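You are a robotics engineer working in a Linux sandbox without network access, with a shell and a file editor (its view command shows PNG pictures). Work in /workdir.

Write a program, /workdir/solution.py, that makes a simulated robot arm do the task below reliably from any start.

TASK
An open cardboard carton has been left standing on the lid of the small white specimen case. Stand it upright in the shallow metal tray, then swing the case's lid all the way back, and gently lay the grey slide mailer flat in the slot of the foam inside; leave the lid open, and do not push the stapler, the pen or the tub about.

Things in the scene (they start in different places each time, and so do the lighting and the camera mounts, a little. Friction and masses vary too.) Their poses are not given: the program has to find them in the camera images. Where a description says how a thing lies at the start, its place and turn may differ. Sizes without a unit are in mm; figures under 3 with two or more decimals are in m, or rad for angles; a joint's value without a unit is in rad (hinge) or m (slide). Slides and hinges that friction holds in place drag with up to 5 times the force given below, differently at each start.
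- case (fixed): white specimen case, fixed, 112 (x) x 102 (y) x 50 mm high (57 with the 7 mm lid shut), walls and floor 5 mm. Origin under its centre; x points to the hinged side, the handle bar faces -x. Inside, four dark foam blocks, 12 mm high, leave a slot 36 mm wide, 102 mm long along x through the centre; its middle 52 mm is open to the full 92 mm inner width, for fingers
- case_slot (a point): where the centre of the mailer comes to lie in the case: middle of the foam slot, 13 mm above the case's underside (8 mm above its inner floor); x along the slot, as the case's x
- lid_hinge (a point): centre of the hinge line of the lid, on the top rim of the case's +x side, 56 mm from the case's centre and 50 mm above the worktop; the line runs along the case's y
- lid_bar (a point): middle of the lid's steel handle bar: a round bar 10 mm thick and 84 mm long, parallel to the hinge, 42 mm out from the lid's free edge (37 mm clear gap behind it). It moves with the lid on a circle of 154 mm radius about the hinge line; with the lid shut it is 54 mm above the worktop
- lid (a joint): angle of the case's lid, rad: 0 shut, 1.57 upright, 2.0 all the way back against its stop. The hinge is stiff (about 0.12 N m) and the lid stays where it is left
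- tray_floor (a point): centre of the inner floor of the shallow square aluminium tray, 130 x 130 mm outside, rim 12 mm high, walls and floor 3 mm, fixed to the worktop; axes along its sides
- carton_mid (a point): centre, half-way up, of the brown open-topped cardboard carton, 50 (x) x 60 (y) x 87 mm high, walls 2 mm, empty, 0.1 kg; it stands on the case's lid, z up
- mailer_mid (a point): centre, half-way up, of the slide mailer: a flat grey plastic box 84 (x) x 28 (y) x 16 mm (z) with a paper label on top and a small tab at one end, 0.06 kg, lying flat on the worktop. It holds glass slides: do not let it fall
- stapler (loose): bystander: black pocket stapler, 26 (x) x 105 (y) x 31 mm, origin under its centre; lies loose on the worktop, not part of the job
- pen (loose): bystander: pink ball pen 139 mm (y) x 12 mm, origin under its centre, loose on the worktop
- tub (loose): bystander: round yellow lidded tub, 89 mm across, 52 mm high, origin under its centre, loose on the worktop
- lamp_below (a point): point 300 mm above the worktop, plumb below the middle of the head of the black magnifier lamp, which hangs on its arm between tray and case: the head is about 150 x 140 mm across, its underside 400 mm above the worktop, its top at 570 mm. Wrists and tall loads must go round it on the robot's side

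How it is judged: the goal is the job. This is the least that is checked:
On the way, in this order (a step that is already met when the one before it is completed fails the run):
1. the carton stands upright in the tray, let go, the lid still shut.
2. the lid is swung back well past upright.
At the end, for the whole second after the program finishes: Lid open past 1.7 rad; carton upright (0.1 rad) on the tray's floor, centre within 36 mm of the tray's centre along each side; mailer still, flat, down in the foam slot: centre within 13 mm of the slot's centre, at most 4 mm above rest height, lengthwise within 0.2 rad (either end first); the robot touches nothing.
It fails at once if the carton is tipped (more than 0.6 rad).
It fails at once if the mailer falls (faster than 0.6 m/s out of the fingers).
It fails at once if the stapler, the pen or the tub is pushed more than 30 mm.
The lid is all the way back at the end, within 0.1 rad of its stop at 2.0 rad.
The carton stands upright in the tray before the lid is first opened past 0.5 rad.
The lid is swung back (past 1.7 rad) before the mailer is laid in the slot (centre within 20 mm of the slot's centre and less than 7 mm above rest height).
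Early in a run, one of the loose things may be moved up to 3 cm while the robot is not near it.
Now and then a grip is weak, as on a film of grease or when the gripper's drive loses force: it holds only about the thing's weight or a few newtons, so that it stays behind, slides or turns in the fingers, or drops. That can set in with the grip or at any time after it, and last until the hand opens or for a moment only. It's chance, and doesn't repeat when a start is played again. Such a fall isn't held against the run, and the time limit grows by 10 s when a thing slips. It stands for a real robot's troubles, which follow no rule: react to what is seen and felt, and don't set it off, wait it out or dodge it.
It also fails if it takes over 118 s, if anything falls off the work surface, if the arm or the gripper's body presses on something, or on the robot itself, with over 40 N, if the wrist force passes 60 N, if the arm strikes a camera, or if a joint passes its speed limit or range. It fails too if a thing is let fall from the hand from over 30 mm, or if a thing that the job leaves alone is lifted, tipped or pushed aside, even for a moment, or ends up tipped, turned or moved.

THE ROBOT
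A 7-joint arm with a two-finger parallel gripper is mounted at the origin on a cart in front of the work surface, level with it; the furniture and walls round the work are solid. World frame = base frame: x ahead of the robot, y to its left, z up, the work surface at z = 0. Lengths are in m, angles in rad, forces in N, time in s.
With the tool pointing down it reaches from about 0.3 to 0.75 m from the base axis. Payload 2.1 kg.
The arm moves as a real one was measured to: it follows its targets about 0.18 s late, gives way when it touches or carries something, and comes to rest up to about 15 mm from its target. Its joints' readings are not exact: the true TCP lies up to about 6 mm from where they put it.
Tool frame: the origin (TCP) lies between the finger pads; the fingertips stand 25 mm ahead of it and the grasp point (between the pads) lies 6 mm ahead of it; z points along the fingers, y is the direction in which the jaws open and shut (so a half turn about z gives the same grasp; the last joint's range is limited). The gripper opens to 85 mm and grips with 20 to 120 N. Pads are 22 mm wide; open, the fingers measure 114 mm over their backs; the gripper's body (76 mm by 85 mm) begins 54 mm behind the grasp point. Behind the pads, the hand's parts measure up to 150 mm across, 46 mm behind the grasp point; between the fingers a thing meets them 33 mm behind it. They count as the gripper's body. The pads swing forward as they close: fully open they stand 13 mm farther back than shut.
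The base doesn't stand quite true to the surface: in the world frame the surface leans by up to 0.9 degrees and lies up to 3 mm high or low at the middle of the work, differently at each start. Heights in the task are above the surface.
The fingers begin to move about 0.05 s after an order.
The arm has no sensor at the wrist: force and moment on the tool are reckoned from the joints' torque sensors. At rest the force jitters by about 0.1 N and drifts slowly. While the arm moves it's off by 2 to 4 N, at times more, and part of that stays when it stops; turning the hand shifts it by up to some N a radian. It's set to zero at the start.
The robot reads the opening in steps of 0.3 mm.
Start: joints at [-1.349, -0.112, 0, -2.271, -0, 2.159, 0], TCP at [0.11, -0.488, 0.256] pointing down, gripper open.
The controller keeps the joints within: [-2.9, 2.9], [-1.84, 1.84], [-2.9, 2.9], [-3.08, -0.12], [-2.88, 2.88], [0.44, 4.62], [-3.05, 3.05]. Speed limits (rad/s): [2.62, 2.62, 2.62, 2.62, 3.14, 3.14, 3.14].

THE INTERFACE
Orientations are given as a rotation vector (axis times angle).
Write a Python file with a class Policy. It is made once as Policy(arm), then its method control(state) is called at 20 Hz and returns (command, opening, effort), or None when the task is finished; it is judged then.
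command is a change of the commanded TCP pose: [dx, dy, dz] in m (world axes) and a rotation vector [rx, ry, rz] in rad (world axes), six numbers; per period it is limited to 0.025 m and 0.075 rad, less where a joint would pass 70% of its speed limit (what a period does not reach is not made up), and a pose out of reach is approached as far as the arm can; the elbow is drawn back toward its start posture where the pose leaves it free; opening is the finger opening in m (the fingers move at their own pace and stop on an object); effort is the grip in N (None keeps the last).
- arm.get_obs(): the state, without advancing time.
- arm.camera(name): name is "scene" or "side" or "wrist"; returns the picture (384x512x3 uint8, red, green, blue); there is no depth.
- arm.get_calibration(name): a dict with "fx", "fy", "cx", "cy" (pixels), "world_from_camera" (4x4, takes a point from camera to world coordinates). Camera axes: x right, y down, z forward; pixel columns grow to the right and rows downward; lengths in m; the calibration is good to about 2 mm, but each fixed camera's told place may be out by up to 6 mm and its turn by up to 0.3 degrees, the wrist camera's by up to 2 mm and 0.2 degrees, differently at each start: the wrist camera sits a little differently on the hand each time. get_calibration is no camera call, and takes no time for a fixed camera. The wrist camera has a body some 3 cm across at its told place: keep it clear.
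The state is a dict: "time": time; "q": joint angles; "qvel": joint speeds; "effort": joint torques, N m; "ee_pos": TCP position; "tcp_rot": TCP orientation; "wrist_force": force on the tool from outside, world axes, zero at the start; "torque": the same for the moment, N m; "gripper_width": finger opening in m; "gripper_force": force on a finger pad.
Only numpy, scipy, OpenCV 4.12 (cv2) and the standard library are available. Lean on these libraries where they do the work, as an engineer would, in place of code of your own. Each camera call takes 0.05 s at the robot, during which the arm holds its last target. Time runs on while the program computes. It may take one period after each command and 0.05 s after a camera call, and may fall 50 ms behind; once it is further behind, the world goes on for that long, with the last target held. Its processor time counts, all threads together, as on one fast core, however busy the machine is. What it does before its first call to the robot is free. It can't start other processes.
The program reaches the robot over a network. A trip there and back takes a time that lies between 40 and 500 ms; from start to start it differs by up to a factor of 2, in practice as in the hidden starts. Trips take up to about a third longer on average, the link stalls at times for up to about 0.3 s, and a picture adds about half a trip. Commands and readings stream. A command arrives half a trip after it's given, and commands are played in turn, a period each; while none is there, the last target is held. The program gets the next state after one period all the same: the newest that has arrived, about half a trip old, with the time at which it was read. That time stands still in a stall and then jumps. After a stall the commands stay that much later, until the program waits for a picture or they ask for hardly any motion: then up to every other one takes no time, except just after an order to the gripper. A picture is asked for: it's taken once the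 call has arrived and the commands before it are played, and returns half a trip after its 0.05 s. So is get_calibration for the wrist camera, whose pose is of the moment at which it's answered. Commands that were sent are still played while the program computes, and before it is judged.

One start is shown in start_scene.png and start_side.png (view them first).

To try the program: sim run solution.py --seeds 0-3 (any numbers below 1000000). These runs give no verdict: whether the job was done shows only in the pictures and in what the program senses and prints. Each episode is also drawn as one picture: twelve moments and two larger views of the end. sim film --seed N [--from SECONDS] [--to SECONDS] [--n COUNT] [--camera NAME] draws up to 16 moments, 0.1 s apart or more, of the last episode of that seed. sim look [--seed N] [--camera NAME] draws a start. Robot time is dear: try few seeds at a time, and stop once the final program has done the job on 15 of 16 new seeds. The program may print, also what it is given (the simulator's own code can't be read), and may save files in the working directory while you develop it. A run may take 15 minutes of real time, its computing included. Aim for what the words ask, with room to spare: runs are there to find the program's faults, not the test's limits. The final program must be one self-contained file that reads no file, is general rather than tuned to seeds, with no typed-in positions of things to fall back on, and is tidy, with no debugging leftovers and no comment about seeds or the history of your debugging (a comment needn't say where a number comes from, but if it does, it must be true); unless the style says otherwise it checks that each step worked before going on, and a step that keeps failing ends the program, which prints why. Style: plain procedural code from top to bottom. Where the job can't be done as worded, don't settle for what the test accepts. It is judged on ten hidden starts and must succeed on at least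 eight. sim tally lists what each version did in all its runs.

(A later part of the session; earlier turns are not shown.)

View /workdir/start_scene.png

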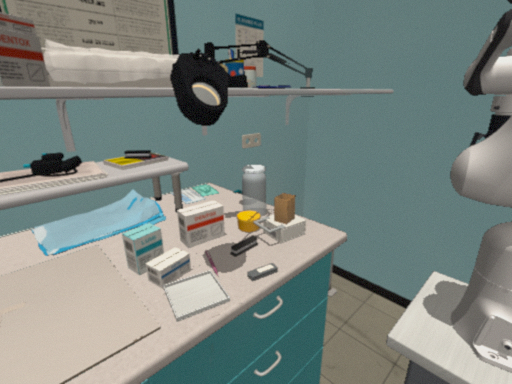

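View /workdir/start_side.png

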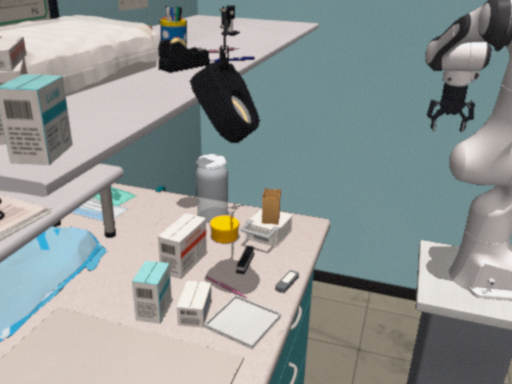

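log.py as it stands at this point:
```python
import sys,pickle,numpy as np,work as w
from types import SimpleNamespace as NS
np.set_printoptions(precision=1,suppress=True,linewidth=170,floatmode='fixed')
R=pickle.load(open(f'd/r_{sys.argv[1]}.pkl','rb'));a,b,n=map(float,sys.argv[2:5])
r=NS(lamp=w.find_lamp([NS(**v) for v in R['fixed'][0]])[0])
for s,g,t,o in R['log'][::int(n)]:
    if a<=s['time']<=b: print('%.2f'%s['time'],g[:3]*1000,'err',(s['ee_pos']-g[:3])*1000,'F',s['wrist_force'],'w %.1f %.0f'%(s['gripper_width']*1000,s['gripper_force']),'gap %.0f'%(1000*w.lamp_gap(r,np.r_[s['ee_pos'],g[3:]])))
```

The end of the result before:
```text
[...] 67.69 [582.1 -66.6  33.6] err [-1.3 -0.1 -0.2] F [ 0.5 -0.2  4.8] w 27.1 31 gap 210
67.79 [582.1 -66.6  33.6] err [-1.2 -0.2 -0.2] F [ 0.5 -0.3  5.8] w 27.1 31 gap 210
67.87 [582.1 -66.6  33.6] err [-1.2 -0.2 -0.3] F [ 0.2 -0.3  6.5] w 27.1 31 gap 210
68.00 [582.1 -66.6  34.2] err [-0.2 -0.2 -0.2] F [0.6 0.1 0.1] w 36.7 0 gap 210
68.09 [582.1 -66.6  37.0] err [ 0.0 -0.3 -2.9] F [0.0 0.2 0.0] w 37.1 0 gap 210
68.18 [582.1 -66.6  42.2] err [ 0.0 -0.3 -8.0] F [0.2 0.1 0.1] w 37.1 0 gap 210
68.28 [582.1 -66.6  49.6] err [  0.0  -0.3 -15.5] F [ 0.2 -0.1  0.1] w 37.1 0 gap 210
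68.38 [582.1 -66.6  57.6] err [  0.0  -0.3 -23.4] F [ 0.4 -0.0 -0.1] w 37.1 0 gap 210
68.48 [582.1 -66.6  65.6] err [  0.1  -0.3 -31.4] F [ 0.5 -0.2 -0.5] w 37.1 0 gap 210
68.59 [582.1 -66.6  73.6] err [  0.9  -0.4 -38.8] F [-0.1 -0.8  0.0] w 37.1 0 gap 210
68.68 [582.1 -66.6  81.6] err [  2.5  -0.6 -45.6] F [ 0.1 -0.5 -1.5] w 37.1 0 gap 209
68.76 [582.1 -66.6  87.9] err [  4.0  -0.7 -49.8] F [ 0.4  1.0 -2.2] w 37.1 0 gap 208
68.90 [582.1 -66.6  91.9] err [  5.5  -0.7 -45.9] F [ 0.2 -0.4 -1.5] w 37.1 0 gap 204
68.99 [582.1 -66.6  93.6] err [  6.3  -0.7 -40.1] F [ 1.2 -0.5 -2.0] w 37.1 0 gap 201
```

```bash
cd /workdir; cat > fr.py <<'E'
import sys,pickle,numpy as np,work as w,cv2
from scipy.spatial.transform import Rotation as R
np.set_printoptions(precision=4,suppress=True,linewidth=170)
def jac(q):
    dh=[(0,.333,0),(0,0,-np.pi/2),(0,.316,np.pi/2),(.0825,0,np.pi/2),(-.0825,.384,-np.pi/2),(0,0,np.pi/2),(.088,0,np.pi/2)]
    T=np.eye(4);out=[]
    for (a,d,al),t in zip(dh,q):
        ca,sa,ct,st=np.cos(al),np.sin(al),np.cos(t),np.sin(t)
        T=T@np.array([[ct,-st,0,a],[st*ca,ct*ca,-sa,-d*sa],[st*sa,ct*sa,ca,d*ca],[0,0,0,1]]);out.append(T)
    p=T[:3,3]+.2554*T[:3,2]
    return np.array([np.r_[np.cross(F[:3,2],p-F[:3,3]),F[:3,2]] for F in out]).T
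if __name__=='__main__':
  L=pickle.load(open(f'd/r_{sys.argv[1]}.pkl','rb'))['log']
  t=np.array([l[0]['time'] for l in L]);S=np.array([l[1]+l[2] for l in L]);Q=np.array([l[0]['q'] for l in L]);V=np.array([l[0]['qvel'] for l in L])
  E=[]
  for i,l in enumerate(L):
    s=np.array([np.interp(t[i]-float(sys.argv[2]),t,S[:,k]) for k in range(6)])
    e=np.r_[l[0]['ee_pos']-s[:3],(R.from_rotvec(l[0]['tcp_rot'])*w.turn_of(s).inv()).as_rotvec()]
    E.append(np.linalg.pinv(jac(Q[i]))@e)
  E=np.array(E); im=np.full((1400,1900,3),255,'u1'); a,b=float(sys.argv[3]),float(sys.argv[4])
  for j in range(7):
    for y in (-.01,0,.01): cv2.line(im,(0,int(100+200*j-y*4000)),(1900,int(100+200*j-y*4000)),(200,200,200))
    cv2.polylines(im,[np.int32(np.c_[(t-a)/(b-a)*1900,100+200*j-np.clip(E[:,j]*4000,-99,99)])],0,(0,0,255))
    cv2.polylines(im,[np.int32(np.c_[(t-a)/(b-a)*1900,100+200*j-np.tanh(V[:,j]/.05)*80])],0,(255,0,0))
  for x in np.arange(a,b,2): cv2.putText(im,'%d'%x,(int((x-a)/(b-a)*1900),12),0,.4,0)
  cv2.imwrite('t.png',im)
E
python3 fr.py 64622 0.42 42 72
```

View /workdir/t.png

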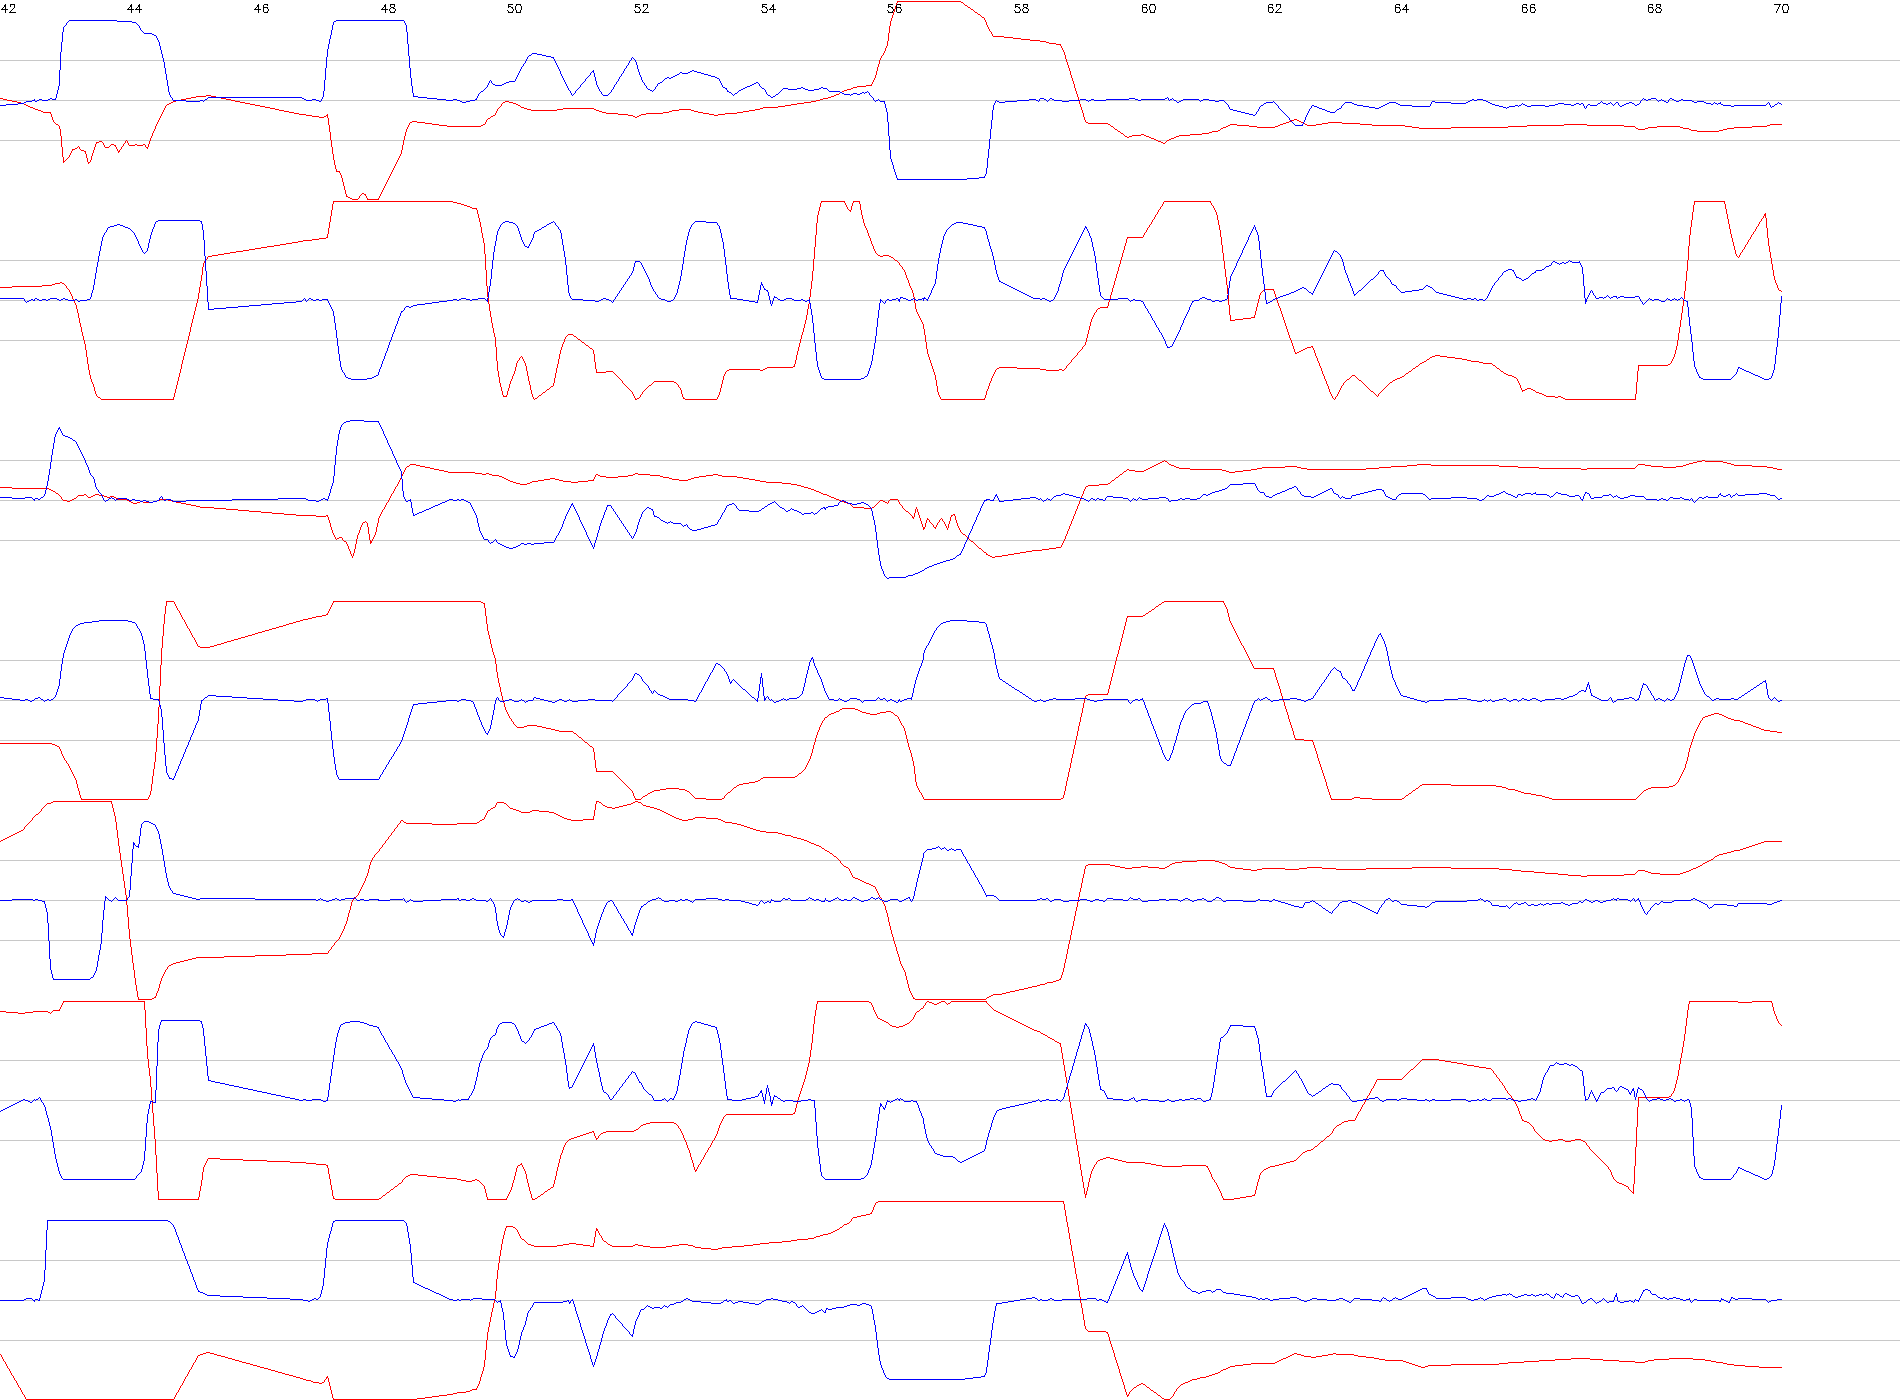

